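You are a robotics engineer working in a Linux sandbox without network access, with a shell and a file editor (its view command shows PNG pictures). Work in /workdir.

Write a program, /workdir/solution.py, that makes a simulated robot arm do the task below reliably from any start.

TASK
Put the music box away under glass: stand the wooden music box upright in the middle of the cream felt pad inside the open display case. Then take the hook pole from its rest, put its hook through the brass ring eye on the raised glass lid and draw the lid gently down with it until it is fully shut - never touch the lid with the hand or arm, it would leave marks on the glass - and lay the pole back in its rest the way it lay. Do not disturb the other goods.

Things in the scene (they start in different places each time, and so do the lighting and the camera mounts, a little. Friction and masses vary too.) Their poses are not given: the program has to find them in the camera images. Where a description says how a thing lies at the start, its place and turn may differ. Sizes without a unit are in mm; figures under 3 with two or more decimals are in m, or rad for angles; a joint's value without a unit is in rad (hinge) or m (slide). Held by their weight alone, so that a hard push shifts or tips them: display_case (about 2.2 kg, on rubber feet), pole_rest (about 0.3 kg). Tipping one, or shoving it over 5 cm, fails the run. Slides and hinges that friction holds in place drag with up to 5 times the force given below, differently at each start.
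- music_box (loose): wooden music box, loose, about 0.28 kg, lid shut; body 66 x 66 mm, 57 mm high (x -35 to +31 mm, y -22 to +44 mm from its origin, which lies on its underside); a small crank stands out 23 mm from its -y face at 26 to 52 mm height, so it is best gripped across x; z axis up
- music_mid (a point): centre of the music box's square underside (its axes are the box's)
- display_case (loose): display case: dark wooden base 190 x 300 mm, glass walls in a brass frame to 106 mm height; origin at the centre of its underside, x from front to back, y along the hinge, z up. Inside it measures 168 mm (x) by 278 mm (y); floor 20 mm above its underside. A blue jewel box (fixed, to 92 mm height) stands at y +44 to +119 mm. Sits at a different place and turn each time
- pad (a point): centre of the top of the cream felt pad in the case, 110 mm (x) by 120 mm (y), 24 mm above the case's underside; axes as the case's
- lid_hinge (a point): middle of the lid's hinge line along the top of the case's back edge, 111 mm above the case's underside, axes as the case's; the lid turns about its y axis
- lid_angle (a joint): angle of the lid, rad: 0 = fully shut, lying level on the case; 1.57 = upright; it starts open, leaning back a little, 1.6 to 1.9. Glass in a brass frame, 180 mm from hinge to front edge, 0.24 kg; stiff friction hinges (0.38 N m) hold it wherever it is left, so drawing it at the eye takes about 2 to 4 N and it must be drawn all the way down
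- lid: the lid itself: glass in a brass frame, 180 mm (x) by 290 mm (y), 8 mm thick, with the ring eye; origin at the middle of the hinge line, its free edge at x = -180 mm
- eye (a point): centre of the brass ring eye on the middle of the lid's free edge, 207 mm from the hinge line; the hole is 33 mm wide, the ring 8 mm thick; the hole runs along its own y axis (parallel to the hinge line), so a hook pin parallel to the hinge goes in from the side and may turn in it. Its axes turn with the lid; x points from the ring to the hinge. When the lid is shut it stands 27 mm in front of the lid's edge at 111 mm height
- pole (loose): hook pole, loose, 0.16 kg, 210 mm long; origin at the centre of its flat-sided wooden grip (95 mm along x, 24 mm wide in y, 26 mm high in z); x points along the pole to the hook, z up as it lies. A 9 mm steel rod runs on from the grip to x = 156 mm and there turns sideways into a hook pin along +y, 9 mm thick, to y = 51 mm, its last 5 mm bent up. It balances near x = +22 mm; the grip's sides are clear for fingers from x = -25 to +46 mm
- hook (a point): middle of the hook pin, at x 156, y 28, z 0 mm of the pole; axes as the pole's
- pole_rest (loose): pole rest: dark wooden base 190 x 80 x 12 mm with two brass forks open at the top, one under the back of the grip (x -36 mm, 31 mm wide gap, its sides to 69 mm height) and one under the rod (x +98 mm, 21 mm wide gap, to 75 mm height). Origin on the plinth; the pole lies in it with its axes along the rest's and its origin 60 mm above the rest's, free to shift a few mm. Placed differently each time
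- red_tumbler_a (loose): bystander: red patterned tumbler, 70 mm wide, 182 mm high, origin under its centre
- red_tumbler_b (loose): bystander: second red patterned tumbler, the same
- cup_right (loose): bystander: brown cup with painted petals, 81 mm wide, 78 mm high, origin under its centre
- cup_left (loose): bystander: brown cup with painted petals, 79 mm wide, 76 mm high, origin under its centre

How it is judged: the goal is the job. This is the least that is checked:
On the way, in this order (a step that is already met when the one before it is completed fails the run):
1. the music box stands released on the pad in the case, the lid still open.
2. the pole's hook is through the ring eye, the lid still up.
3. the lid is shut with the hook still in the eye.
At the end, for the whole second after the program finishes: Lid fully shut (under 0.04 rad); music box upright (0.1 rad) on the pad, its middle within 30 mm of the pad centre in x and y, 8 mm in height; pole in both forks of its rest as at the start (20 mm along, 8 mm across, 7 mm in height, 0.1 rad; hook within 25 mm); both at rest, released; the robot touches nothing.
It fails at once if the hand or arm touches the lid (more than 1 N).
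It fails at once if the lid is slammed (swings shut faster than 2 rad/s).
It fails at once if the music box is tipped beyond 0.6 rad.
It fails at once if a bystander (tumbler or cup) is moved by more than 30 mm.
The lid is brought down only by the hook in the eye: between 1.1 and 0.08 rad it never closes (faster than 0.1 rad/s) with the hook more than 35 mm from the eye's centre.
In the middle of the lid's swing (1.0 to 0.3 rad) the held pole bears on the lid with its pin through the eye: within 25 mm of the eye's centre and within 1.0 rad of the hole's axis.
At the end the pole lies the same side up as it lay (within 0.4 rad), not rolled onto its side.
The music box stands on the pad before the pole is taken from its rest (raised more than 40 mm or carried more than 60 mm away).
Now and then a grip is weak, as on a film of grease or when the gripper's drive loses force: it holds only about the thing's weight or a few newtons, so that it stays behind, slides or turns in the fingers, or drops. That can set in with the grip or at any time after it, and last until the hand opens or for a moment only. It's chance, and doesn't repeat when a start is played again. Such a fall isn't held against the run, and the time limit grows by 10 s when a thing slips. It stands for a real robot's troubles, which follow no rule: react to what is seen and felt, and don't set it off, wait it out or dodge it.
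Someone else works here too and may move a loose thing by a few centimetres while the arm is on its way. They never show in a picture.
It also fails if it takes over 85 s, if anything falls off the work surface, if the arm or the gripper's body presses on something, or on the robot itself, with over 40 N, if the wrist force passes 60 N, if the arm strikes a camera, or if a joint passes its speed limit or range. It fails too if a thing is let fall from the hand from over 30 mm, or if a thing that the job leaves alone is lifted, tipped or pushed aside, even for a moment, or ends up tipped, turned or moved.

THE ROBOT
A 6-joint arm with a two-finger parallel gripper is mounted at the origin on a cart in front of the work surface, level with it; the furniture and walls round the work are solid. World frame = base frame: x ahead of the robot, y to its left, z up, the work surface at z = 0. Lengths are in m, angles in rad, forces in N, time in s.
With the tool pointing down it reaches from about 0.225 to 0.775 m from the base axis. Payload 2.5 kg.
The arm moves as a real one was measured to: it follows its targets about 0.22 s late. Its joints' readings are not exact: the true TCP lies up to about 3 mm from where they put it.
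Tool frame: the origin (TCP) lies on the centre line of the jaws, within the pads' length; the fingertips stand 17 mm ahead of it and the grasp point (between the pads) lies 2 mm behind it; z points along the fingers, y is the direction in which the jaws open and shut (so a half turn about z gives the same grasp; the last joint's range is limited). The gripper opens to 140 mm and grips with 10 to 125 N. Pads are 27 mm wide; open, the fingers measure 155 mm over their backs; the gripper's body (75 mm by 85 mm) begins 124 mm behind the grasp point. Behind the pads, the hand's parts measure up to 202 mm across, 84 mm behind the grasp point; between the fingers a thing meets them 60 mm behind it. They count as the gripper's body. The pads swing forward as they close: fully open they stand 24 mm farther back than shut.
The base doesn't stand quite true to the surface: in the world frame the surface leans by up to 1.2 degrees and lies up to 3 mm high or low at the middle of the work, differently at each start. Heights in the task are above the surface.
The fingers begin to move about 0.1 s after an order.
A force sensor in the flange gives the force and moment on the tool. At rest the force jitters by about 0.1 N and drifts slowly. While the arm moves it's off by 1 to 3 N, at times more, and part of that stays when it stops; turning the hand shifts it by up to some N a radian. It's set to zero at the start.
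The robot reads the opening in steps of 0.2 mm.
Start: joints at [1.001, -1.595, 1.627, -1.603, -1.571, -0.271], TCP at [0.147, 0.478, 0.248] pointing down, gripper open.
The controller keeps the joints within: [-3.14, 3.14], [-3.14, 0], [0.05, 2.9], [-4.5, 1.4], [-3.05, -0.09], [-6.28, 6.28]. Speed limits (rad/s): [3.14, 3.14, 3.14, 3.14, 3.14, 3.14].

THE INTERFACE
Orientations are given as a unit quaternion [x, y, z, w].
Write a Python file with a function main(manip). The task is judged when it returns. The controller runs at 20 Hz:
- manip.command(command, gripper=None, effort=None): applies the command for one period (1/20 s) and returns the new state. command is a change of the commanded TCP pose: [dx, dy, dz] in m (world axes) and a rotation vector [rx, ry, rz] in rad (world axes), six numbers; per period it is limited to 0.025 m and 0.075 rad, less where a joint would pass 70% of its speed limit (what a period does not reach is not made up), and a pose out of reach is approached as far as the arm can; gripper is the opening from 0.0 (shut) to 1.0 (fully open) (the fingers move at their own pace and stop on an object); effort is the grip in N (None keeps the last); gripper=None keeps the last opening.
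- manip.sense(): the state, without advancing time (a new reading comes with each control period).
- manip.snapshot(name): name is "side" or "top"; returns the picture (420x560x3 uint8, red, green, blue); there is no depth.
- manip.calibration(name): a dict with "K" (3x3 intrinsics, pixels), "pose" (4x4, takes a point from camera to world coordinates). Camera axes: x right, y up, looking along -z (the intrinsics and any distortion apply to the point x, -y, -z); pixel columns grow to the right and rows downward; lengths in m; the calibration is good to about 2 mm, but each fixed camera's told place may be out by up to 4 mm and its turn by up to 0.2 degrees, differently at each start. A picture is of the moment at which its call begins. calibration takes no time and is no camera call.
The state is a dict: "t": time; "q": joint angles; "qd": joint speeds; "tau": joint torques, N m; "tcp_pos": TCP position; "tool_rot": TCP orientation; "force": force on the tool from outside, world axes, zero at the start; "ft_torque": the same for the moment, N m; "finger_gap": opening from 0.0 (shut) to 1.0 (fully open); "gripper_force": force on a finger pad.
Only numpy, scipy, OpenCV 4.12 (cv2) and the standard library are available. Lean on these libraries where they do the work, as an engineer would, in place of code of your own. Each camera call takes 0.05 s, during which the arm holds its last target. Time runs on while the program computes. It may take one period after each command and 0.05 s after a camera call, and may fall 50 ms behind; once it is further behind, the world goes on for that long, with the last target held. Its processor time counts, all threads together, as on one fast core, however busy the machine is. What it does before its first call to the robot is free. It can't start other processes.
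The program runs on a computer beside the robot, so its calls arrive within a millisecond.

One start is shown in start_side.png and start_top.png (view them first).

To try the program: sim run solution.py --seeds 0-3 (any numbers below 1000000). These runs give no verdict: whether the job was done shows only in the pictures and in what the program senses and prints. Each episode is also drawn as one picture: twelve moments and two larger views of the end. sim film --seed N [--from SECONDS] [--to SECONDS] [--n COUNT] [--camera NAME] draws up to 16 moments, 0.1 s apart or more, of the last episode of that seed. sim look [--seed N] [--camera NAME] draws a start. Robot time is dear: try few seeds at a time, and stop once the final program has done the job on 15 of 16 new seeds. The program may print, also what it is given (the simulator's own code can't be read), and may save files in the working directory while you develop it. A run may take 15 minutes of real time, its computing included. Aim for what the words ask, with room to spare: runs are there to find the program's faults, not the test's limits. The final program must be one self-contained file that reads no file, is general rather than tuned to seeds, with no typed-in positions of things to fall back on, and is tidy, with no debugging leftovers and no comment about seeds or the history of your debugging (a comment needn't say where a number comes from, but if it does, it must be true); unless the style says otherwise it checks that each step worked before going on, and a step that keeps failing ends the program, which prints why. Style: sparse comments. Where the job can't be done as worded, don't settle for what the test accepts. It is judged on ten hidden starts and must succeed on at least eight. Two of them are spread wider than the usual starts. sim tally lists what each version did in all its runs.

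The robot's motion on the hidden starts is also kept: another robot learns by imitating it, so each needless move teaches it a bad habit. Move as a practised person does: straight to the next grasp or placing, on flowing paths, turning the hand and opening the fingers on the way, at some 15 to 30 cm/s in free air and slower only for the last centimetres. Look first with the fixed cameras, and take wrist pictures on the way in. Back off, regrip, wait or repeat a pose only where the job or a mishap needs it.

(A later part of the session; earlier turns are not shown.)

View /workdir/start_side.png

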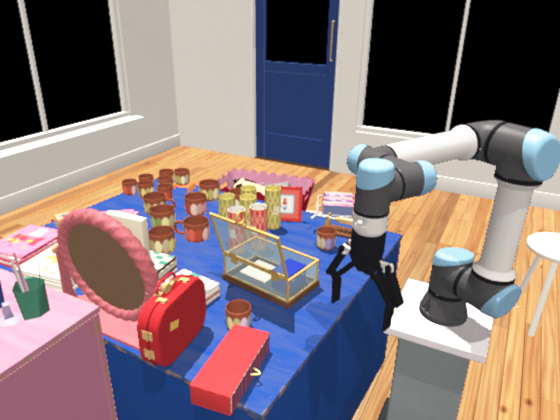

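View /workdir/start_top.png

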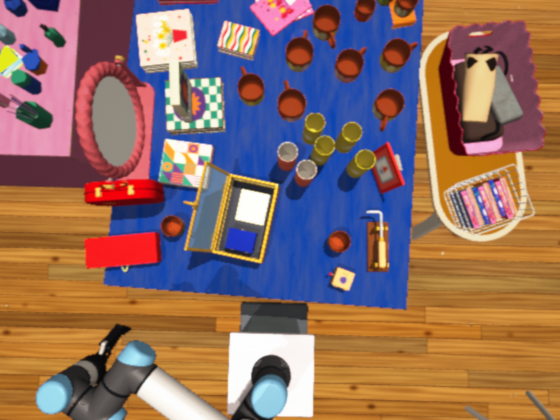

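```bash
cd /workdir && wc -l solution.py && sed -n 1,520p solution.py
```

```bash
cd /workdir && sed -n '521,$p' solution.py
```

```text
1234 solution.py
"""Put the music box in the display case and draw the lid shut with the hook pole."""
import itertools

import cv2
import numpy as np
from numpy.linalg import inv, norm
from scipy.ndimage import convolve1d
from scipy.spatial import cKDTree
from scipy.spatial.transform import Rotation

cv2.setNumThreads(1)
EX, EY, EZ = np.eye(3)
CAMERAS = ("top", "side")
DT, LEAD = 0.05, 0.1
FAST, NEAR, SLOW, CREEP, TURN = 0.28, 0.15, 0.06, 0.015, 1.0
STROKE, BOX_WIDTH, GRIP_WIDTH = 0.14, 0.066, 0.024
LEAST_EFFORT, BOX_EFFORT, FIRM_EFFORT = 10, 35, 120
PAD, HINGE = np.array([-0.010, -0.050, 0.024]), np.array([0.090, 0, 0.111])
EYE_RADIUS, HOOK_X, SEAT_HEIGHT = 0.207, 0.156, 0.06
EYE_PLAY = 0.012 / EYE_RADIUS  # the angle by which the drawing pin runs ahead of the eye
SHUT, TALLEST = 0.028, 0.182
RING_IN, RING_FREE, RING_OUT = 0.027, 0.072, 0.085  # the ring's place along the pole's y
WORK_CENTRE, WORK_HALF = np.array([0.52, 0.0]), np.array([0.32, 0.58])


class Failure(Exception):
    pass


# ---------------------------------------------------------------- geometry

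def unit(v):
    return v / (norm(v, axis=-1, keepdims=True) + 1e-12)


def wrap(angle):
    return (angle + np.pi) % (2 * np.pi) - np.pi


def frame(pos=(0, 0, 0), yaw=0.0, pitch=0.0, roll=0.0):
    T = np.eye(4)
    T[:3, :3] = cv2.Rodrigues(yaw * EZ)[0] @ cv2.Rodrigues(pitch * EY)[0] @ cv2.Rodrigues(roll * EX)[0]
    T[:3, 3] = pos
    return T


def apply(T, p):
    return np.asarray(p) @ T[:3, :3].T + T[:3, 3]


def raised(T, height):
    return frame(height * EZ) @ T


def heading(T):
    return np.arctan2(-T[0, 1], T[1, 1])


def half_turn(T, towards):
    """The half turn, if any, that brings T's heading closest to that of towards."""
    return frame(yaw=np.pi * round(wrap(heading(T) - heading(towards)) / np.pi))


def coords(poses):
    """Rows of position, unwrapped yaw, pitch and roll."""
    poses = np.array(poses)
    angles = Rotation.from_matrix(poses[:, :3, :3]).as_euler("ZYX")
    return np.c_[poses[:, :3, 3], np.unwrap(angles, axis=0)]


def difference(a, b):
    return np.r_[a[:3, 3] - b[:3, 3], Rotation.from_matrix(a[:3, :3] @ b[:3, :3].T).as_rotvec()]


def nudged(T, move):
    out = frame(T[:3, 3] + move[:3])
    out[:3, :3] = Rotation.from_rotvec(move[3:]).as_matrix() @ T[:3, :3]
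    return out


def links(q):
    """Joint frames of the arm, base first."""
    table = zip(q, (.1625, 0, 0, .1333, .0997, .0996), (0, -.425, -.3922, 0, 0, 0), (1, 0, 0, 1, -1, 0))
    out = [frame(yaw=np.pi)]
    for angle, d, a, twist in table:
        out.append(out[-1] @ frame(d * EZ, angle) @ frame(a * EX, roll=twist * np.pi / 2))
    return np.array(out)


def joint_move(q, tcp, move):
    f = links(q)[:6]
    return np.linalg.solve(np.c_[np.cross(f[:, :3, 2], tcp - f[:, :3, 3]), f[:, :3, 2]].T, move)


def overreach(poses):
    """By how much the worst of these hand poses stretches the arm beyond a well bent elbow."""
    poses = np.array(poses)
    wrist = poses[:, :3, 3] + .3264 * poses[:, :3, 2]
    base = np.arctan2(wrist[:, 1], wrist[:, 0]) - np.arcsin((.1333 / norm(wrist[:, :2], axis=1)).clip(max=1))
    left = np.c_[-np.sin(base), np.cos(base), 0 * base]
    span = wrist - .0997 * unit(np.cross(left, poses[:, :3, 2])) - .1333 * left - .1625 * EZ
    return max(norm(span, axis=1).max() - .775, 0)


def beads(a, b, radius, count):
    return np.c_[np.linspace(a, b, count), np.full(count, radius)]


def carried(T, spheres):
    return np.c_[apply(T, spheres[:, :3]), spheres[:, 3]]


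def hand_spheres(gap):
    """The hand frame is the tool frame turned over, so that its z points up the wrist."""
    tip = .024 * (gap / STROKE) ** 2.4 - .0255
    parts = [beads(.155 * EZ, .235 * EZ, .045, 3), beads(.29 * EZ, .34 * EZ, .055, 2)]
    for s in (-1, 1):
        parts.append(beads((0, s * (gap / 2 + .015), tip + .08), (0, s * .052, .145), .018, 4))
        for x in (-.007, .007):
            y = s * (gap / 2 + .006)
            parts.append(beads((x, y, tip + .007), (x, y, tip + .055), .008, 4))
    return np.vstack(parts)


def arm_spheres(q):
    f = links(q)
    p, out = f[:, :3, 3], f[1, :3, 2]
    return np.vstack([beads(p[1] + .138 * out, p[2] + .138 * out, .065, 9), beads(p[2], p[3], .058, 10),
                      beads(p[3], p[4], .06, 4), beads(p[4], p[5], .06, 3),
                      beads(p[5] - .04 * f[5, :3, 2], p[5], .052, 2)])


FLANGE_TO_HAND = frame(.2268 * EZ, -np.pi / 2, roll=np.pi)
# The box's frame here has its origin in the middle of the underside and x towards the crank.
BOX_SPHERES = np.array([(x, y, z, .018) for x in (-.02, .02) for y in (-.02, .02) for z in (.016, .041)]
                       + [(.044, 0, .039, .014)])
POLE_SPHERES = np.vstack([beads(-.035 * EX, .05 * EX, .015, 5), beads(.07 * EX, HOOK_X * EX, .007, 6),
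                          beads((HOOK_X, .017, 0), (HOOK_X, .05, 0), .007, 3)])

# ---------------------------------------------------------------- shapes
# A shape is a table of outline samples, given in mm: point, tangent, normals of the two faces
# that meet there, signed radius (round bars only), and the channel in which the thing is brighter.

YELLOW, WOOD, WARM, PALE = range(4)
MIXES = np.array([[0, 1, -1], [0, 1, -.6], [.7, 0, -.7]], np.float32)


def line(a, b, n1, n2, radius, channel, step):
    a, b = np.array(a) / 1000, np.array(b) / 1000
    n = max(1, round(norm(b - a) * 1000 / step))
    points = a + np.outer((np.arange(n) + .5) / n, b - a)
    return np.c_[points, np.tile(np.r_[unit(b - a), n1, n2, radius / 1000, channel], (n, 1))]


def bars(path, radius, channel, step):
    return np.vstack([line(a, b, 0 * EZ, 0 * EZ, r, channel, step)
                      for a, b in zip(path, path[1:]) for r in (radius, -radius)])


def block(lo, hi, channel, step):
    rows, ends, axes = [], {-1: lo, 1: hi}, np.eye(3)
    for i, sj, sk in itertools.product(range(3), ends, ends):
        j, k = (i + 1) % 3, (i + 2) % 3
        a = axes[j] * ends[sj][j] + axes[k] * ends[sk][k]
        if hi[i] - lo[i] > 15:
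            rows.append(line(a + axes[i] * lo[i], a + axes[i] * hi[i], sj * axes[j], sk * axes[k], 0, channel, step))
    return np.vstack(rows)


def dark_spot(radius, z):
    rim = [np.array([radius * np.cos(a), radius * np.sin(a), z]) for a in np.linspace(0, 2 * np.pi, 13)]
    return np.vstack([line(a, b, EZ, -EZ - .05 * unit((a + b) * [1, 1, 0]), 0, WOOD, 20)
                      for a, b in zip(rim, rim[1:])])


def placed(shape, T):
    out = shape.copy()
    out[:, :12] = (shape[:, :12].reshape(-1, 3) @ T[:3, :3].T).reshape(-1, 12)
    out[:, :3] += T[:3, 3]
    return out


def contour(shape, eye):
    """Silhouette points seen from eye, their outward directions, and which rows are on it."""
    p, n1, n2, r = shape[:, :3], shape[:, 6:9], shape[:, 9:12], shape[:, 12]
    ray = unit(eye - p)
    side = np.cross(shape[:, 3:6], ray)
    on = ((n1 * ray).sum(1) * (n2 * ray).sum(1) < 0) | (r != 0)
    on &= norm(side, axis=1) > .35
    side = unit(side)
    return p + side * r[:, None], side * np.sign((side * (n1 + n2)).sum(1) + r)[:, None], on


CORNERS = [(-86, -141), (86, -141), (86, 141), (-86, 141)]
RIM = bars([(x, y, 103) for x, y in CORNERS + CORNERS[:1]], 3.5, YELLOW, 15)
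CASE = np.vstack([RIM, block(1000 * PAD - (55, 60, 4), 1000 * PAD + (55, 60, 0), PALE, 12)]
                 + [bars([(x, y, 28), (x, y, 98)], 3.5, YELLOW, 15) for x, y in CORNERS])
LID = np.vstack([
    bars([(-12, -141, 0), (-176, -141, 0), (-176, 141, 0), (-12, 141, 0)], 4, YELLOW, 12),
    bars([(20.5 * np.cos(a) - 207, 0, 20.5 * np.sin(a)) for a in np.linspace(.6, 2 * np.pi - .6, 17)], 4, YELLOW, 12)])
BOX = np.vstack([block((-34, -34, 0), (34, 34, 59), WARM, 7), dark_spot(11, 57)])
POLE = np.vstack([block((-48, -10.5, -11.5), (46, 10.5, 11.5), WOOD, 7), bars([(49, 0, 0), (61, 0, 0)], 7.5, WOOD, 4),
                  bars([(64, 0, 0), (150, 0, 0)], 4.5, PALE, 6), bars([(156, 6, 0), (156, 48, 0)], 4.5, PALE, 4)])
REST = block((-64, -38, -1), (124, 40, 11), WARM, 8)


def loaded_rest(seat):
    return np.vstack([REST, placed(POLE, seat)])


# ---------------------------------------------------------------- vision

class View:
    """One picture, with the hand's pose and the robot's outline at that moment."""

    def __init__(self, name, image, calib, hand, robot):
        self.name, self.image, self.hand, self.robot = name, image, hand, robot
        self.eye, self.axes = calib["pose"][:3, 3].copy(), calib["pose"][:3, :2].T
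        self.matrix = calib["K"] @ (calib["pose"][:3, :3] * [1, -1, -1]).T
        r, g, b = cv2.split(image)
        pale = cv2.min(cv2.min(r, g), b).astype(np.float32)
        self.channels = cv2.merge([*cv2.split(cv2.transform(image.astype(np.float32), MIXES)), pale])

    def project(self, p):
        u = (p - self.eye) @ self.matrix.T
        return u[..., :2] / u[..., 2:]

    def sample(self, uv, picture=None):
        return cv2.remap(self.channels if picture is None else picture, uv.astype(np.float32), None,
                         cv2.INTER_CUBIC, borderMode=cv2.BORDER_REPLICATE)

    def colours(self, points):
        return self.sample(self.project(points)[None], self.image)[0].T.astype(float)

    def hidden(self, p):
        rel = self.robot[:, :3] - self.eye
        along = unit(p - self.eye) @ rel.T
        near = (rel ** 2).sum(1) - along ** 2 < self.robot[:, 3] ** 2
        return (near & (along < norm(p - self.eye, axis=1)[:, None])).any(1)

    def edges(self, shape, reach):
        """Visible rows, their image normals, offset and strength of the edge by each, and the share seen."""
        p, out, on = contour(shape, self.eye)
        rows = np.flatnonzero(on & ~self.hidden(p))
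        if not len(rows):
            return rows, np.zeros((0, 2)), np.zeros(0), np.zeros(0), 0.0
        p, k = p[rows], np.arange(len(rows))
        uv = self.project(p)
        normal = unit(self.project(p + 1e-3 * shape[rows, 3:6]) - uv)[:, ::-1] * [1, -1]
        normal *= np.sign((normal * (self.project(p + 1e-3 * out[rows]) - uv)).sum(1))[:, None]
        s = np.arange(-reach - 1, reach + 1.01, .5)
        profile = self.sample(uv[:, None] + normal[:, None] * s[:, None])[k, :, shape[rows, 13].astype(int)]
        fall, s = profile[:, :-2] - profile[:, 2:], s[2:-2]
        a, b, c = fall[:, :-2], fall[:, 1:-1], fall[:, 2:]
        strength = ((b >= a) & (b > c) & (b > 8)) * b / (np.abs(b) + 20)
        best = np.argmax(strength * np.exp(-.5 * (s / reach) ** 2), 1)
        a, b, c = a[k, best], b[k, best], c[k, best]
        offset = s[best] + np.clip(.25 * (a - c) / np.minimum(a - 2 * b + c, -1e-3), -.25, .25)
        return rows, normal, offset, strength[k, best], len(rows) / on.sum()


class Fit:
    """Most likely parameters x of model(x, view) under a Gaussian prior, from the edges in the views."""

    def __init__(self, model, mean, cov, views, start=None, reaches=(3, 2, 1.5)):
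        x = np.array(mean if start is None else start, float)
        prior = np.linalg.inv(cov)
        for reach in reaches:
            J, offset, strength, seen = [], [], [], []
            for view in views:
                shape = model(x, view)
                rows, normal, s, w, share = view.edges(shape, reach)
                uv = view.project(shape[rows, :3])
                moves = [view.project(model(x + 1e-4 * e, view)[rows, :3]) - uv for e in np.eye(len(x))]
                J.append((np.array(moves) * normal).sum(2).T / 1e-4)
                offset.append(s)
                strength.append(w)
                seen.append(share)
            J, offset, strength = np.vstack(J), np.concatenate(offset), np.concatenate(strength)
            step = np.zeros(len(x))
            for scale in (reach / 2, reach / 3, .5, .5):
                weight = strength / (1 + ((offset - J @ step) / scale) ** 2)
                info = J.T @ (J * weight[:, None]) + prior
                step = np.linalg.solve(info, J.T @ (weight * offset) + prior @ (mean - x))
            x += step
        self.x, self.cov, self.seen = x, np.linalg.inv(info), np.mean(seen)
        self.support = (strength * (np.abs(offset - J @ step) < .8)).sum() / max(len(offset), 1)


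def best(fits):
    return max(fits, key=lambda f: f.support * (f.seen > .25))


def ranked(model, guesses, views):
    """The guesses, those whose outlines lie best on the pictures' edges first."""
    guesses, scores = np.array(guesses, float), []
    for batch in np.array_split(guesses, len(guesses) // 100 + 1):
        hits, tried = np.zeros(len(batch)), np.full(len(batch), 8.0)
        for view in views:
            shapes = np.array([model(x, view)[::2] for x in batch])
            rows, _, offset, strength, _ = view.edges(np.vstack(shapes), 2.5)
            hits += np.bincount(rows // shapes.shape[1], strength / (1 + (offset / 2.5) ** 2), len(batch))
            tried += np.bincount(rows // shapes.shape[1], minlength=len(batch))
        scores.extend(hits / tried)
    return guesses[np.argsort(scores)[::-1]]


def scan(shape, view, centre, half, yaws, cell, count):
    """Slide a shape over a level window, matching oriented gradients; the best [x, y, z, yaw]."""
    middle = (shape[:, :3].min(0) + shape[:, :3].max(0)) / 2
    shape = placed(shape, frame(-middle))
    origin = centre + middle[2] * EZ
    size = int(norm(shape[:, :3], axis=1).max() * (1.2 if view.name == "top" else 1.7) / cell) + 2
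    n = np.round((np.array(half) + norm(middle[:2]) * np.ones(2)) / cell).astype(int)
    gx, gy = [np.arange(-k - size, k + size + 1) * cell for k in n]
    grid = origin + np.stack(np.broadcast_arrays(gx[:, None], gy[None], 0.0), -1)
    used = np.unique(shape[:, 13]).astype(int)
    flat = cv2.GaussianBlur(view.sample(view.project(grid)), (0, 0), .6)
    slope = np.stack([cv2.Sobel(flat, -1, 0, 1), cv2.Sobel(flat, -1, 1, 0)], -1)[:, :, used]
    slope /= norm(slope, axis=-1, keepdims=True) + 120

    def onto(p):
        return (view.eye + (p - view.eye) * (origin[2] - view.eye[2]) / (p[:, 2:] - view.eye[2]))[:, :2]

    scores = []
    for yaw in yaws:
        turned = placed(shape, frame(origin, yaw))
        p, out, on = contour(turned, view.eye)
        p, out, xy = p[on], out[on], onto(p[on])
        normal = unit(onto(p + 1e-3 * turned[on, 3:6]) - xy)[:, ::-1] * [1, -1]
        normal *= -np.sign((normal * (onto(p + 1e-3 * out) - xy)).sum(1))[:, None]
        i, j = np.clip(np.round((xy - origin[:2]) / cell).astype(int) + size, 0, 2 * size).T
        templates = np.zeros((len(used), 2 * size + 1, 2 * size + 1, 2), np.float32)
        np.add.at(templates, (np.searchsorted(used, shape[on, 13]), i, j), normal / on.sum())
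        scores.append(sum(cv2.matchTemplate(slope[:, :, k], templates[k], cv2.TM_CCORR) for k in range(len(used))))
    scores, peaks = np.array(scores), []
    for _ in range(count):
        k, i, j = np.unravel_index(scores.argmax(), scores.shape)
        T = frame(origin + np.r_[(np.array([i, j]) - n) * cell, 0], yaws[k])
        peaks.append(np.r_[apply(T, -middle), yaws[k]])
        scores[:, max(i - 3, 0):i + 4, max(j - 3, 0):j + 4] = -1
    return peaks


class Thing:
    """Something that stands on the leaning table; x starts with its position and yaw."""
    STILL = np.array([.002, .002, .0005, .03])
    LOOSE = np.array([.01, .01, .0005, .1])

    def __init__(self, shape, x, lean):
        self.shape, self.x, self.lean, self.levelled = shape, np.array(x, float), lean, False

    def pose_at(self, x):
        return frame(x[:3]) @ self.lean @ frame(yaw=x[3])

    @property
    def pose(self):
        return self.pose_at(self.x)

    def model(self, x, view):
        return placed(self.shape, self.pose_at(x))

    def fit(self, views, sigma, x=None, reaches=(3, 2, 1.5)):
        return Fit(self.model, self.x if x is None else x, np.diag(sigma) ** 2, views, reaches=reaches)

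    def track(self, view):
        """Follow it in one picture: its place from above, its height from the side. True if it was moved."""
        levelling = view.name == "side" and not self.levelled
        sigma = np.array([.001, .001, .004, .01]) if levelling else self.STILL
        stay = self.fit([view], sigma, reaches=(3.5 if levelling else 2.5, 1.5))
        peak = scan(self.shape, view, self.x[:3], .06, self.x[3] + np.linspace(-.3, .3, 7), .005, 1)[0]
        if norm(peak[:2] - self.x[:2]) > .007 or abs(peak[3] - self.x[3]) > .15:
            moved = self.fit([view], self.LOOSE, np.r_[peak, self.x[4:]], (3, 1.5))
            far = norm(moved.x[:2] - self.x[:2]) > .011 or view.name == "top"
            if far and moved.seen > .55 and moved.support > max(.45, stay.support * (stay.seen > .3) + .12):
                self.x = moved.x
                return True
        if stay.seen > .7 and stay.support > .4:
            if view.name == "top":
                self.x = np.r_[stay.x[:2], self.x[2], stay.x[3:]]
            elif levelling:
                self.x[2], self.levelled = stay.x[2], True
        return False


class Case(Thing):
    """x: position, yaw, the table's two leans, and the lid's angle."""
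    STILL = np.array([.0007, .0007, .0001, .004, .0002, .0002, .005])
    LOOSE = np.array([.01, .01, .0001, .1, .0002, .0002, .02])

    def __init__(self, views):
        """Find the case, and with it the shifts that make the two cameras agree."""
        peak = scan(RIM, views[0], np.r_[WORK_CENTRE, 0], WORK_HALF - .1, np.arange(0, np.pi, .06), .006, 1)[0]
        sigma = np.array([.02, .02, .004, .05, .012, .012, .1, .003, .003, .003, .003])
        guesses = [np.r_[peak + (0, 0, 0, flip), 0, 0, angle, 0, 0, 0, 0]
                   for flip in (0, np.pi) for angle in (1.66, 1.82)]
        rough = best(self.fit(views[:1], sigma, x, (5, 2)) for x in guesses)
        mean = rough.x * [1, 1, 0, 1, 0, 0, 1, 0, 0, 0, 0]
        fit = Fit(self.model, mean, np.diag(sigma) ** 2, views, rough.x, (5, 3, 2, 1.5))
        if fit.support < .3:
            raise Failure("the display case is not to be seen")
        super().__init__(RIM, fit.x[:7], frame((0, 0, 0), *fit.x[3:6]) @ frame(yaw=-fit.x[3]))
        self.levelled = True
        self.shifts = {view.name: shift @ view.axes for view, shift in zip(views, fit.x[7:].reshape(2, 2))}

    @property
    def angle(self):
        return self.x[6]

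    def pose_at(self, x):
        return frame(x[:3], *x[3:6])

    def model(self, x, view):
        T = self.pose_at(x)
        shape = np.vstack([placed(CASE, T), placed(LID, T @ frame(HINGE, pitch=x[6]))])
        if len(x) > 7:
            shape[:, :3] -= (x[7:9] if view.name == "top" else x[9:11]) @ view.axes
        return shape

    def track(self, view):
        return view.name == "top" and super().track(view)

    def read_lid(self, views, low=0.0, high=2.0):
        """Measure the lid's angle; False if the views do not show it."""
        hinge = self.pose @ frame(HINGE)

        def model(x, view):
            return placed(LID, hinge @ frame(pitch=x[0]))

        guesses = ranked(model, np.arange(low, high, .05)[:, None], views)[:2]
        fit = best(Fit(model, x, np.array([[.05 ** 2]]), views, reaches=(3, 1.5)) for x in guesses)
        if fit.seen < .5 or fit.support < .35:
            return False
        self.x[6] = fit.x[0]
        return True

    def local(self, point):
        return apply(inv(self.pose), point)

    def contains(self, point):
        return np.all(np.abs(self.local(point)[:2]) < (.09, .145))

    def solids(self):
        lid = self.pose @ frame(HINGE, pitch=self.angle)
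        body = [((-.091, -.146, 0), (-.083, .146, .106)), ((.083, -.146, 0), (.095, .146, .115)),
                ((-.091, -.146, 0), (.091, -.138, .106)), ((-.091, .138, 0), (.091, .146, .106)),
                ((-.095, -.15, 0), (.095, .15, .022)), ((-.055, .044, 0), (.055, .119, .092))]
        return [(self.pose, *part) for part in body] + [(lid, (-.18, -.145, -.004), (0, .145, .004)),
                                                        (lid, (-.232, -.004, -.025), (-.18, .004, .025))]


class Held:
    """A thing in the hand. x: the cameras' offset from the arm's readings (3), its x, z and pitch in the jaws."""
    DRIFT = np.array([.0007, .0007, .0007, .001, .0005, .006])
    ADRIFT = np.array([.001, .001, .001, .01, .008, .08])

    def __init__(self, shape, spheres, hand, pose):
        self.shape, self.spheres, self.flip = shape, spheres, half_turn(pose, hand)
        local = inv(hand @ self.flip) @ pose
        pitch = np.arctan2(local[0, 2], local[0, 0])
        slide = apply(frame(pitch=-pitch), local[:3, 3])
        self.x = np.array([0, 0, 0, slide[0], slide[2], pitch])
        self.first = self.settled = self.x
        spread = .004 * np.vstack([np.eye(3), -pose[:3, 0], -pose[:3, 2], 0 * EZ])
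        self.cov = spread @ spread.T + np.diag([0, 0, 0, .003, .002, .015]) ** 2

    def in_hand(self, x=None):
        x = self.x if x is None else x
        return self.flip @ frame(pitch=x[5]) @ frame((x[3], 0, x[4]))

    def pose(self, hand, x=None):
        x = self.x if x is None else x
        return frame(x[:3]) @ hand @ self.in_hand(x)

    def hand_for(self, pose):
        return frame(-self.x[:3]) @ pose @ inv(self.in_hand())

    def load(self):
        return carried(self.in_hand(), self.spheres)

    def shifted(self, since):
        return norm(self.load() - carried(self.in_hand(since), self.spheres), axis=1).max()

    def model(self, x, view):
        return placed(self.shape, self.pose(view.hand, x))

    def around(self, slides, drops, turns):
        return [self.x + (0, 0, 0, *d) for d in itertools.product(slides, drops, turns)]

    def track(self, view):
        """Follow it in one picture. True if it has slipped in the fingers."""
        self.cov = self.cov + np.diag(self.DRIFT) ** 2
        fit = Fit(self.model, self.x, self.cov, [view], reaches=(3, 1.5))
        if fit.seen < .4:
            return False
        guesses = self.around((-.012, 0, .012, .024), (0, -.012), np.linspace(-.3, .3, 7))
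        if fit.support < .2:
            guesses += self.around((0, .015), (0,), np.arange(-.9, 2, .1))
        rival = ranked(self.model, guesses, [view])[0]
        if self.shifted(rival) > .005:
            rival = Fit(self.model, rival, np.diag(self.ADRIFT) ** 2, [view], reaches=(3, 1.5))
            if rival.seen > .4 and rival.support > max(.35, fit.support + .12) and self.shifted(rival.x) > .008:
                return True
        if fit.support > .28:
            self.x, self.cov = fit.x, fit.cov
        return self.shifted(self.settled) > .012

    def search(self, views):
        """Find it again after it may have slid or turned in the fingers."""
        cov = np.diag(self.ADRIFT) ** 2
        fit = Fit(self.model, self.x, cov, views)
        for turns in (np.arange(-.4, .45, .1), np.arange(-1.2, 2.2, .1)):
            guesses = ranked(self.model, self.around(np.arange(-.036, .05, .012), (.012, 0, -.012), turns), views)
            rival = best(Fit(self.model, x, cov, views) for x in guesses[:3])
            if rival.support > fit.support + .04:
                fit = rival
            if fit.support > .42:
                break
        if fit.support > .28:
            self.x, self.cov = fit.x, fit.cov
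```

```text
        self.settled = self.x


def shows_box_lid(view, pose):
    """Whether a blue spot on light wood is where the upright box has one."""
    circle = np.array([(np.cos(a), np.sin(a), 0) for a in np.arange(12) * np.pi / 6])
    spot, wood = (view.colours(apply(pose, r * circle + .057 * EZ)) for r in (.007, .023))
    return np.median(spot[2] - spot[1]) > 5 and np.median(wood[0] - wood[2]) > 10


def clutter(views, table, known):
    """Points that the other goods may fill: what hides the cloth from both cameras, up to tumbler height."""
    gx, gy = [np.arange(c - h, c + h + .1, .01) for c, h in zip(WORK_CENTRE, WORK_HALF)]
    ground = np.stack(np.broadcast_arrays(gx[:, None], gy[None], 0.0), -1)
    ground[..., 2] -= apply(inv(table), ground)[..., 2]

    def bare(view, z):
        r, g, b = cv2.split(view.sample(view.project(ground + z * EZ), view.image).astype(np.float32))
        return (b > 1.3 * r) & (b > 1.15 * g)

    cloth = cv2.morphologyEx(bare(views[0], 0).astype(np.uint8), cv2.MORPH_OPEN, np.ones((3, 3)))
    covered = cv2.fillConvexPoly(np.zeros_like(cloth), cv2.convexHull(cv2.findNonZero(cloth)), 1)
    filled = cv2.erode(covered, np.ones((5, 5))) > 0
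    filled &= distance(ground.reshape(-1, 3), known).reshape(filled.shape) > .012
    points = [-EZ[None]]
    for z in np.linspace(.02, TALLEST, 10):
        filled &= ~bare(views[0], z - .015) & ~bare(views[1], z - .015)
        filled = cv2.morphologyEx(filled.astype(np.uint8), cv2.MORPH_OPEN, np.ones((3, 3))) > 0
        points.append(ground[filled] + z * EZ)
    return cKDTree(np.vstack(points))


def distance(points, solids):
    gaps = []
    for T, lo, hi in solids:
        local = (points - T[:3, 3]) @ T[:3, :3]
        out = np.maximum(lo - local, local - hi)
        gaps.append(norm(np.maximum(out, 0), axis=1) + np.minimum(out.max(1), 0))
    return np.min(gaps, 0)


# ---------------------------------------------------------------- motion

def blend(points, speeds):
    """Per period, the weights of the waypoints on a path with rounded corners; and when each is passed."""
    legs = np.diff(points, axis=0)
    times = np.maximum(norm(legs[:, :3], axis=1) / speeds, norm(legs[:, 3:], axis=1) / TURN)
    knots = np.r_[0, np.cumsum(times / DT + 1e-6)] + 4
    ticks = np.arange(int(knots[-1]) + 6)
    weights = np.stack([np.interp(ticks, knots, e) for e in np.eye(len(points))], 1)
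    window = np.hanning(11)[1:-1]
    return convolve1d(weights, window / window.sum(), axis=0, mode="nearest"), knots


class Arm:
    def __init__(self, manip):
        self.manip, self.state = manip, manip.sense()
        self.target, self.joints = self.hand, np.array(self.state["q"])
        self.opening, self.effort = self.gap, BOX_EFFORT
        self.shifts = dict.fromkeys(CAMERAS, np.zeros(3))
        self.forces = [self.state["force"]] * 8
        self.width, self.was_weak = None, False

    @property
    def hand(self):
        T = frame(self.state["tcp_pos"])
        T[:3, :3] = Rotation.from_quat(self.state["tool_rot"]).as_matrix() * [1, -1, -1]
        return T

    @property
    def gap(self):
        return self.state["finger_gap"] * STROKE

    @property
    def weak(self):
        return self.width is not None and self.state["gripper_force"] < .6 * self.effort

    @property
    def empty(self):
        return self.width is not None and self.gap < self.width - .01

    @property
    def jolt(self):
        """The force less its recent level, which takes out the sensor's drift."""
        return self.forces[-1] - np.mean(self.forces[-8:-4], 0)

    def look(self, name):
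        self.state = self.manip.sense()
        robot = np.vstack([arm_spheres(self.state["q"]), carried(self.hand, hand_spheres(self.gap))])
        view = View(name, self.manip.snapshot(name), self.manip.calibration(name), self.hand, robot)
        view.eye += self.shifts[name]
        return view

    def look_both(self):
        return [self.look(name) for name in CAMERAS]

    def step(self, goal):
        """One period towards goal, within the controller's limits; returns how many periods' worth it was."""
        move = difference(goal, self.target)
        turn = joint_move(self.joints, self.target[:3, 3], move)
        excess = max(1, norm(move[:3]) / .0245, norm(move[3:]) / .074, np.abs(turn).max() / .085)
        move = move / excess
        self.target = nudged(self.target, move)
        self.joints = self.joints + turn / excess
        reached = links(self.joints)[-1] @ FLANGE_TO_HAND
        self.joints += joint_move(self.joints, reached[:3, 3], difference(self.target, reached))
        self.state = self.manip.command(move, self.opening / STROKE, self.effort)
        self.forces = self.forces[-7:] + [self.state["force"]]
        return excess

    def halt(self, goal):
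        for _ in range(3):
            self.step(goal)

    def fingers(self, opening):
        """Move the fingers and wait until they stand."""
        self.opening, self.width = opening, None
        for i in range(20):
            before = self.gap
            self.step(self.target)
            if i >= 3 and abs(self.gap - before) < .003:
                return

    def grip(self, width, effort):
        """Close the fingers; False, and open again, unless they stop on something of that width."""
        opening, self.effort, self.was_weak = self.opening, effort, False
        self.fingers(0)
        if -.009 < self.gap - width < .004:
            self.width = width
        else:
            self.fingers(opening)
        return self.width is not None

    def felt(self, touch):
        newly_weak, self.was_weak = self.weak and not self.was_weak, self.weak
        if self.empty:
            return "lost"
        if touch and self.jolt @ touch[1] > touch[2]:
            return "touch"
        if norm(self.jolt) > 18:
            return "bump"
        return "weak grip" if newly_weak else None

    def follow(self, plan, watch=None, every=4, blind=0, touch=None):
        """Run along plan(), a list of (pose, speed) that may shift as pictures come in.

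        watch(view) is called every few periods, except on the last `blind` legs, and may give a reason
        to stop. touch is (number of last legs, direction, force). Returns the reason, None at the end.
        """
        start = self.target

        def waypoints():
            return coords([start] + [pose for pose, _ in plan()])

        points = wanted = waypoints()
        speeds = np.array([speed for _, speed in plan()])
        weights, knots = blend(points, speeds)
        steerable = max(knots[1:][speeds == FAST], default=0) - 4
        weights = weights + LEAD / DT * np.gradient(weights, axis=0)
        ticks, cameras = np.arange(len(weights)), itertools.cycle(CAMERAS[::-1])
        tick, looked, stalls = 0, 2, 0
        while tick <= ticks[-1]:
            tick += 1
            due = watch and looked + every <= tick < knots[max(len(knots) - 1 - blind, 0)]
            points = points + np.clip((wanted - points) * .4, -.005, .005)
            x = np.array([np.interp(tick + (.5 if due else 0), ticks, w) for w in weights.T]) @ points
            if self.step(frame(x[:3], *x[3:])) > 1.5:
                tick, due, stalls = tick - 1, False, stalls + 1
                if stalls > 60:
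                    raise Failure("the arm cannot follow its path")
            reason = self.felt(touch if touch and tick >= knots[max(len(knots) - 1 - touch[0], 0)] else None)
            if due and not reason:
                reason = watch(self.look(next(cameras)))
                wanted, tick = waypoints(), tick + 1
                looked = tick
                if reason == "moved" and tick < steerable:
                    reason = None
            if reason in ("touch", "bump"):
                self.halt(nudged(self.hand, np.r_[.0005 * unit(self.jolt), 0, 0, 0]))
            elif reason:
                self.halt(nudged(self.hand, .3 * difference(self.target, self.hand)))
            if reason:
                return reason
        return None

    def move(self, pose, speed, touch=None):
        return self.follow(lambda: [(pose, speed)], touch=touch)


# ---------------------------------------------------------------- the job

class Job:
    def __init__(self, manip):
        self.arm = Arm(manip)
        views = self.arm.look_both()
        self.case = Case(views)
        self.arm.shifts = self.case.shifts
        for view in views:
            view.eye += self.arm.shifts[view.name]
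        self.held, self.seat, self.last_slant = None, frame(SEAT_HEIGHT * EZ), None
        self.box = self.find_box(views, WORK_CENTRE, WORK_HALF)
        self.rest = next(self.find(loaded_rest(self.seat), views, WORK_CENTRE, WORK_HALF, 2 * np.pi), None)
        if self.box is None or self.rest is None:
            raise Failure("the music box or the pole is not to be seen")
        footprints = [(self.case.pose, (-.095, -.15, 0), (.095, .15, .1)),
                      (self.rest.pose, (-.065, -.04, 0), (.165, .055, .1)), self.box_solid()]
        self.clutter = clutter(views, self.case.pose, footprints)

    # ------------------------------------------------------------ finding

    def find(self, shape, views, centre, half, turn):
        """Yields what looks like the shape, the likeliest first."""
        probe, fits = Thing(shape, np.zeros(4), self.case.lean), []
        for x in scan(shape, views[0], np.r_[centre, 0], half, np.arange(0, turn, .11), .006, 4):
            x[2] += (PAD[2] if self.case.contains(x[:3]) else 0) - self.case.local(x[:3])[2]
            fits.append(probe.fit(views[:1], probe.LOOSE, x))
        for fit in sorted(fits, key=lambda f: -f.support):
            if fit.support > .4 and fit.seen > .8:
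                thing = Thing(shape, fit.x, self.case.lean)
                thing.track(views[1])
                yield thing

    def find_box(self, views, centre, half):
        """The upright box, turned towards its red crank knob; None if it is not seen."""
        knob = [(x, y, .039) for x in (.046, .05, .054) for y in (-.008, 0, .008)]
        for box in self.find(BOX, views, centre, half, np.pi / 2):
            if shows_box_lid(views[0], box.pose):
                sides = [views[0].colours(apply(box.pose @ frame(yaw=k * np.pi / 2), knob)) for k in range(4)]
                box.x[3] += np.argmax([((r - g) / (r + g + 40)).max() for r, g, _ in sides]) * np.pi / 2
                return box
        return None

    def refind_box(self):
        centre = self.box.x[:2]
        box = self.find_box(self.arm.look_both(), centre, .16)
        if box is None:
            self.stand_back()
            box = self.find_box(self.arm.look_both(), WORK_CENTRE, WORK_HALF)
        if box is None:
            raise Failure("the music box is not to be seen standing upright")
        self.box = box

    def pole_fit(self, views, guesses):
        def model(x, view):
            return placed(POLE, frame(x[:3], *x[3:]))

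        cov = np.diag([.008, .008, .008, .06, .08, .15]) ** 2
        return best(Fit(model, x, cov, views) for x in ranked(model, guesses, views)[:4])

    def refind_pole(self):
        """Look for the released pole where it was put, and failing that everywhere."""
        views = self.arm.look_both()
        self.rest.track(views[1])
        self.case.read_lid(views)
        seats = [self.rest.pose @ seat @ frame(along * EX)
                 for seat in (frame(SEAT_HEIGHT * EZ), self.seat) for along in np.arange(-.04, .031, .01)]
        fit = self.pole_fit(views, coords(seats))
        if fit.support < .4:
            self.stand_back()
            views, guesses = self.arm.look_both(), []
            for peak in scan(POLE, views[0], np.r_[WORK_CENTRE, .06], WORK_HALF, np.arange(0, 2 * np.pi, .1), .006, 5):
                middle = apply(frame(peak[:3], peak[3]), .054 * EX)
                for z, pitch, roll in itertools.product(np.arange(.012, .15, .014), np.linspace(-.5, .5, 7), (0, np.pi)):
                    at = middle + (views[0].eye - middle) * (z - middle[2]) / (views[0].eye[2] - middle[2])
                    guesses.append(np.r_[apply(frame(at, peak[3], pitch), -.054 * EX), peak[3], pitch, roll])
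            fit = self.pole_fit(views, guesses)
        if fit.support < .4 or abs(wrap(fit.x[5])) > .6:
            raise Failure("the pole is not to be seen lying right side up")
        self.seat = inv(self.rest.pose) @ frame(fit.x[:3], *fit.x[3:])
        self.rest.shape = loaded_rest(self.seat) if self.pole_in_forks() else REST

    def pole_in_forks(self):
        off = coords([self.seat])[0] - (0, 0, SEAT_HEIGHT, 0, 0, 0)
        return np.all(np.abs(off) < (.05, .007, .006, .08, .07, .35))

    def box_on_pad(self, x):
        return np.abs(self.case.local(x[:3]) - PAD)[:2].max() < .02

    # ------------------------------------------------------------ paths

    def box_solid(self):
        return self.box.pose, (-.033, -.033, 0), (.056, .033, .057)

    def clearance(self, poses, spheres, extra=()):
        """Per pose, the spheres' room to the case, rest and table, and their room to the other goods."""
        solids = self.case.solids() + [(self.case.pose, (-2, -2, -1), (2, 2, 0)), *extra]
        solids += [(self.rest.pose, (-.065, -.04, 0), (.125, .04, .012)),
                   (self.rest.pose, (-.042, -.026, 0), (-.03, .026, .069)),
                   (self.rest.pose, (.092, -.021, 0), (.104, .021, .075))]
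        balls = np.array([carried(T, spheres) for T in poses])
        points = balls[..., :3].reshape(-1, 3)
        gaps = np.array([distance(points, solids), self.clutter.query(points, distance_upper_bound=.11)[0] - .005])
        return (gaps.reshape(2, len(poses), -1) - spheres[:, 3]).min(2).T.clip(max=.1)

    def pole_solids(self):
        pole = self.rest.pose @ self.seat
        return [(pole, (-.048, -.012, -.013), (.16, .012, .013)), (pole, (.15, 0, -.005), (.161, .056, .009))]

    def route(self, leaving, arriving, opening=0.0):
        """A plan that joins the legs leaving to the legs arriving() by the shortest clear arc."""
        start, goal = self.arm.target, arriving()[-1][0]
        off = difference(start, goal)
        if norm(off[:2]) < .008 and norm(off[3:]) < .15:
            skip = sum(pose[2, 3] > start[2, 3] - .002 for pose, _ in arriving()[:-1])
            return lambda: arriving()[skip:]
        spheres = hand_spheres(max(opening, self.arm.opening, self.arm.width or 0))
        if self.held:
            spheres = np.vstack([spheres, self.held.load()])
        extra = [] if self.held and self.held.shape is POLE else self.pole_solids()
        ends = [leaving[-1][0] if leaving else start, arriving()[0][0]]
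        a, b = coords(ends)
        free = self.clearance(ends, spheres, extra) - .003
        side = np.cross(unit(b[:3] - a[:3]), EZ)
        options = {}
        for rise, swerve, share in itertools.product((0, .03, .06, .1, .14, .2), (0, -.06, .06, -.12, .12), (.25, .03)):
            vias = np.array([a + (b - a) * k + np.r_[swerve * side, 0, 0, 0] for k in (share, 1 - share)])
< truncated lines 317-394 >
...     return "nothing of the right width between the fingers"
        return reason

    def set_down(self, spot, height, support, leaving):
        """Carry the held thing to spot() and lower it until it is felt to stand; None if it does."""
        arm, held = self.arm, self.held

        def arriving():
            legs = ((height, FAST), (.025, NEAR), (.006, SLOW), (-.01, CREEP))
            return [(raised(held.hand_for(spot()), h), v) for h, v in legs]

        def watch(view):
            return "slip" if held.track(view) else support.track(view) and "moved" or None

        reason = arm.follow(self.route(leaving, arriving), watch, 5, 1, (2, EZ, 3.5))
        if reason == "touch" and held.pose(arm.hand)[2, 3] - spot()[2, 3] > .007:
            return "caught on something"
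        return None if reason == "touch" else reason

    def release(self, opening):
        pose = self.held.pose(self.arm.hand)
        self.arm.fingers(opening)
        self.held = None
        return pose

    def still_held(self):
        """Take stock after a mishap: the thing's place in the fingers and the lid's angle."""
        views = self.arm.look_both()
        self.case.read_lid(views)
        if not self.arm.empty:
            self.held.search(views)
            self.arm.step(self.arm.target)
        return not self.arm.empty

    # ------------------------------------------------------------ the music box

    def pick_box(self):
        grasps = [(gap, frame((0, side * (gap - .082) / 2, height)))
                  for height in (.038, .05, .06) for gap in (.104, .094, .086) for side in (0, -1, 1)]
        trouble = self.pick(lambda: self.box.pose, grasps, .085, lambda view: self.box.track(view) and "moved" or None,
                            BOX_WIDTH, BOX_EFFORT)
        if not trouble:
            self.held = Held(BOX, BOX_SPHERES, self.arm.hand, self.box.pose)
        return trouble

    def place_box(self):
        """Stand the held box on the pad, or back where it stood if the grip fails as it is lifted."""
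        arm, held, box = self.arm, self.held, self.box
        turn = half_turn(self.case.pose, box.pose)

        def on_pad():
            lean = held.x[5] - np.clip(held.x[5], -.1, .1)  # the hand stays upright beside the lid
            return self.case.pose @ frame(PAD + .033 * abs(np.sin(lean)) * EZ) @ turn @ frame(pitch=lean)

        spot, leaving = on_pad, [(raised(arm.target, .045), NEAR)]
        for _ in range(5):
            trouble = self.set_down(spot, .115, self.case, leaving)
            if trouble is None:
                break
            print("carrying the music box:", trouble)
            if trouble in ("slip", "weak grip"):
                arm.effort = FIRM_EFFORT
            if trouble != "moved" and not self.still_held():
                break
            if norm(held.pose(arm.hand)[:2, 3] - box.x[:2]) < .008 and not self.box_on_pad(box.x):
                spot = lambda: box.pose
            leaving = self.way_out()
            if trouble in ("bump", "caught on something"):
                arm.move(raised(arm.target, .03), NEAR)
        else:
            raise Failure("the music box could not be set down")
        lost = arm.empty
        pose = self.release(BOX_WIDTH + .016)
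        if spot is on_pad or lost:
            box.x = np.r_[pose[:2, 3], apply(self.case.pose, PAD)[2], heading(pose)]
        return "it left the fingers" if lost else None if spot is on_pad else "taking a new grip"

    def stow_box(self):
        for _ in range(5):
            trouble = self.pick_box() or self.place_box()
            if not trouble:
                return
            print("music box:", trouble)
            if trouble != "taking a new grip":
                self.refind_box()
                if self.box_on_pad(self.box.x):
                    return
        raise Failure("the music box could not be put on the pad")

    # ------------------------------------------------------------ the pole

    def pick_pole(self, check_box=False):
        seen_on_pad = not check_box

        def watch(view):
            nonlocal seen_on_pad
            if not seen_on_pad and view.name == "top":
                fit = self.box.fit([view], np.array([.006, .006, .001, .08]))
                seen_on_pad = fit.seen > .8 and shows_box_lid(view, self.box.pose_at(fit.x)) and self.box_on_pad(fit.x)
                if fit.seen > .95 and not seen_on_pad:
                    return "box astray"
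            return self.rest.track(view) and "moved" or None

        for _ in range(4):
            pitch = coords([self.rest.pose @ self.seat])[0, 4]
            grasps = [(gap, frame((x, 0, z), pitch=-upright * pitch)) for upright in (0, 1)
                      for z in (-.003, .008, .018) for gap in (.07, .046) for x in (.025, .034, .012)]
            trouble = self.pick(lambda: self.rest.pose @ self.seat, grasps, .07, watch, GRIP_WIDTH, FIRM_EFFORT)
            if not trouble:
                self.held = Held(POLE, POLE_SPHERES, self.arm.hand, self.rest.pose @ self.seat)
                self.rest.shape = REST
                return
            print("pole:", trouble)
            if trouble == "box astray":
                self.refind_box()
                seen_on_pad = self.box_on_pad(self.box.x)
                if not seen_on_pad:
                    self.stow_box()
            else:
                self.refind_pole()
        raise Failure("the pole could not be gripped")

    def hook_pose(self, angle, slant, ring=RING_IN, radius=EYE_RADIUS):
        """The hand's pose that has the pin where the eye is at this lid angle; slant is the pole's yaw and pitch."""
        eye = apply(frame(HINGE, pitch=angle), -radius * EX)
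        return self.held.hand_for(self.case.pose @ frame(eye, *slant) @ frame((-HOOK_X, -ring, 0)))

    def slant(self, angle, last=None):
        """Pointing up at first, which shows the hook to the top camera; down at last, clear of the other goods."""
        last = self.last_slant if last is None else last
        return [np.interp(angle, (0, 1.6), ends) for ends in zip(last, (0, -.33))]

    def pin(self, hand):
        """The pin's angle about the hinge, its distance from the eye, the ring's place on it, the pole's slant."""
        pole = inv(self.case.pose @ frame(HINGE)) @ self.held.pose(hand)
        ring = -apply(pole, HOOK_X * EX)[1] / max(pole[1, 1], .5)
        x, _, z = apply(pole, (HOOK_X, ring, 0))
        off = np.hypot(x + EYE_RADIUS * np.cos(self.case.angle), z - EYE_RADIUS * np.sin(self.case.angle))
        return np.arctan2(z, -x), off if pole[1, 1] > .5 else np.inf, ring, coords([pole])[0, 3:5]

    def goods_room(self, poses):
        return self.clearance(poses, np.vstack([hand_spheres(GRIP_WIDTH), self.held.load()]))[:, 1].clip(max=.025)

    def free_pose(self, angle, slant):
        """The pin just out of the eye, swung farther round if that keeps the hand off the other goods."""
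        poses = [self.hook_pose(angle, (slant[0] - swing, slant[1]), RING_FREE) for swing in (0, .3)]
        return poses[np.argmax(self.goods_room(poses) - (0, .003))]

    def hooked(self):
        _, off, ring, _ = self.pin(self.arm.hand)
        return off < .019 and 0 < ring < .044

    def leave(self):
        """Legs that take the held pole out of the eye, or up out of its forks."""
        _, off, ring, slant = self.pin(self.arm.hand)
        pole = self.held.pose(self.arm.hand)
        if self.hooked():
            return [(raised(self.hook_pose(self.case.angle, slant), -.002), .05),
                    (raised(self.free_pose(self.case.angle, slant), -.002), .07)]
        if off < .05 and -.02 < ring < RING_FREE:
            return [(frame((ring - RING_OUT) * pole[:3, 1]) @ self.arm.target, .08)]
        return [(raised(self.arm.target, max(SEAT_HEIGHT + .04 - self.case.local(pole[:3, 3])[2], .02)), .1)]

    def hook_in(self):
        case, held = self.case, self.held

        def merit(last):
            poses = [self.hook_pose(a - EYE_PLAY, self.slant(a, last)) for a in np.arange(0, .8, .15)]
            poses.append(self.free_pose(0, last))
            return self.goods_room(poses).min() - overreach(poses) - .008 * (abs(last[0]) + 2 * abs(last[1] - .45))

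        def arriving():
            clear, through = (raised(self.hook_pose(case.angle, self.slant(case.angle), ring), -.002)
                              for ring in (RING_OUT, RING_IN))
            return [(frame(.015 * EZ - .06 * case.pose[:3, 0]) @ clear, FAST), (clear, .1), (through, SLOW)]

        def watch(view):
            return "slip" if held.track(view) else case.track(view) and "moved" or None

        self.last_slant = max(itertools.product((0, -.22, -.44, .22), (.45, .2, .7, .95)), key=merit)
        return self.arm.follow(self.route(self.leave(), arriving), watch, touch=(1, -case.pose[:3, 1], 4))

    def draw_lid(self):
        arm, case, held = self.arm, self.case, self.held
        first, last = min(self.pin(arm.hand)[0], case.angle), .03 - EYE_PLAY
        angles = np.linspace(first, last, max(int((first - last) / .12), 0) + 2)[1:] if first > last else []
        speeds = np.minimum(.05 + .15 * (first - np.array(angles)), .07 + .4 * (np.array(angles) - last)).clip(0, .14)
        legs = [*zip(angles, speeds), (last - .08, CREEP)]

        def plan():
            return [(self.hook_pose(a, self.slant(a + EYE_PLAY), radius=EYE_RADIUS - .002), v) for a, v in legs]

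        def watch(view):
            if held.track(view):
                return "slip"
            expected = min(self.pin(view.hand)[0] + EYE_PLAY, case.angle)
            if case.read_lid([view], expected - .05, expected + .3) and case.angle > expected + .1:
                return "the lid does not follow"
            return None

        trouble = arm.follow(plan, watch, 3, 1, (1, EZ, 5))
        if trouble not in (None, "touch"):
            return trouble
        if not case.read_lid(arm.look_both()):
            raise Failure("the lid is not to be seen")
        return None if case.angle < SHUT else "the lid is not shut yet"

    def lay_pole(self):
        """Lay the held pole in its forks and let go. False if it ends up elsewhere."""
        arm, held = self.arm, self.held

        def spot():
            fingers = -held.x[3]
            along = 0 if fingers > -.013 else -.059 - fingers  # keeps fingers that slid back clear of the rear fork
            return self.rest.pose @ frame((along, 0, SEAT_HEIGHT))

        for _ in range(8):
            if abs(held.x[5]) > .6:
                self.lay_on_table()
                return False
            trouble = self.set_down(spot, .06, self.rest, self.leave())
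            if trouble is None:
                break
            print("laying the pole down:", trouble)
            if trouble in ("bump", "caught on something"):
                arm.move(raised(arm.target, .025), SLOW)
            if trouble != "moved" and not self.still_held():
                break
        else:
            raise Failure("the pole could not be laid in its rest")
        laid = not arm.empty
        self.seat = inv(self.rest.pose) @ spot()
        self.release(.05)
        return laid

    def lay_on_table(self):
        """Stand the low end of a pole that hangs in the fingers on a free place, and pivot it flat."""
        arm, held = self.arm, self.held
        places = [frame((x, y, 0), heading(self.rest.pose))
                  for x in np.arange(.34, .6, .03) for y in np.arange(-.45, .1, .03)]
        spheres = np.vstack([POLE_SPHERES, carried(frame(.02 * EZ), hand_spheres(.07))])
        room = np.minimum(self.clearance([raised(T, .07) for T in places], spheres).min(1), .045)
        flat = places[np.argmax(room - .02 * norm([T[:3, 3] - arm.target[:3, 3] for T in places], axis=1))]
        flat = raised(flat, .002 - self.case.local(flat[:3, 3])[2])

        def upright_hand(pitch):
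            end = HOOK_X * EX if held.x[5] > 0 else -.05 * EX
            hand = held.hand_for(flat @ frame(end) @ frame(pitch=pitch) @ frame(-end))
            return frame(np.r_[hand[:2, 3], max(hand[2, 3], flat[2, 3] + .028)]) @ frame(yaw=heading(hand))

        above = raised(upright_hand(held.x[5]), .05)
        for _ in range(3):
            if not arm.follow(self.route(self.leave(), lambda: [(above, NEAR)])) or arm.empty:
                break
        if self.still_held():
            arm.effort = LEAST_EFFORT
            legs = [(upright_hand(pitch), SLOW) for pitch in np.linspace(held.x[5], 0, 8)]
            arm.follow(lambda: legs)
        self.seat = inv(self.rest.pose) @ raised(flat, .011)
        self.release(.05)

    def rebalance(self):
        """While the eye still bears a pole that was pulled through the fingers, push it back to where it balances."""
        slid = self.held.x[3] - self.held.first[3]
        if self.hooked() and slid > .008:
            along = self.held.pose(self.arm.hand)[:3, 0]
            push = slid if self.arm.weak else min(slid, .015 + max(1.9 - self.case.angle, 0) * EYE_RADIUS)
            self.arm.move(frame((push + .022) * along) @ self.arm.target, SLOW, (1, -along, 7))
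            self.still_held()

    def shut_lid(self):
        for _ in range(8):
            if not self.held:
                self.pick_pole()
            trouble = (None if self.hooked() else self.hook_in()) or self.draw_lid()
            if not trouble:
                return
            print("shutting the lid:", trouble)
            if trouble == "moved":
                continue
            if not self.still_held():
                self.release(.05)
                self.refind_pole()
            elif self.case.angle > SHUT and (self.arm.weak or self.held.shifted(self.held.first) > .012):
                self.rebalance()
                if not self.lay_pole():
                    self.refind_pole()
            if self.case.angle < SHUT:
                return
        raise Failure("the lid could not be shut")

    def return_pole(self):
        for _ in range(4):
            if not self.held:
                self.pick_pole()
            if self.lay_pole():
                self.arm.move(raised(self.arm.target, .07), NEAR)
            self.refind_pole()
            if self.pole_in_forks() and abs(self.seat[0, 3]) < .012:
                return
            print("the pole does not lie as it lay")
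        raise Failure("the pole could not be put back")

    def run(self):
        self.stow_box()
        self.pick_pole(check_box=True)
        for _ in range(2):
            self.shut_lid()
            self.return_pole()
            if self.case.angle < SHUT + .007:
                return
            print("the lid has come open")
        raise Failure("the lid does not stay shut")


def main(manip):
    try:
        Job(manip).run()
        print("done: box on the pad, lid shut, pole in its rest")
    except Failure as reason:
        print("stopped:", reason)
```

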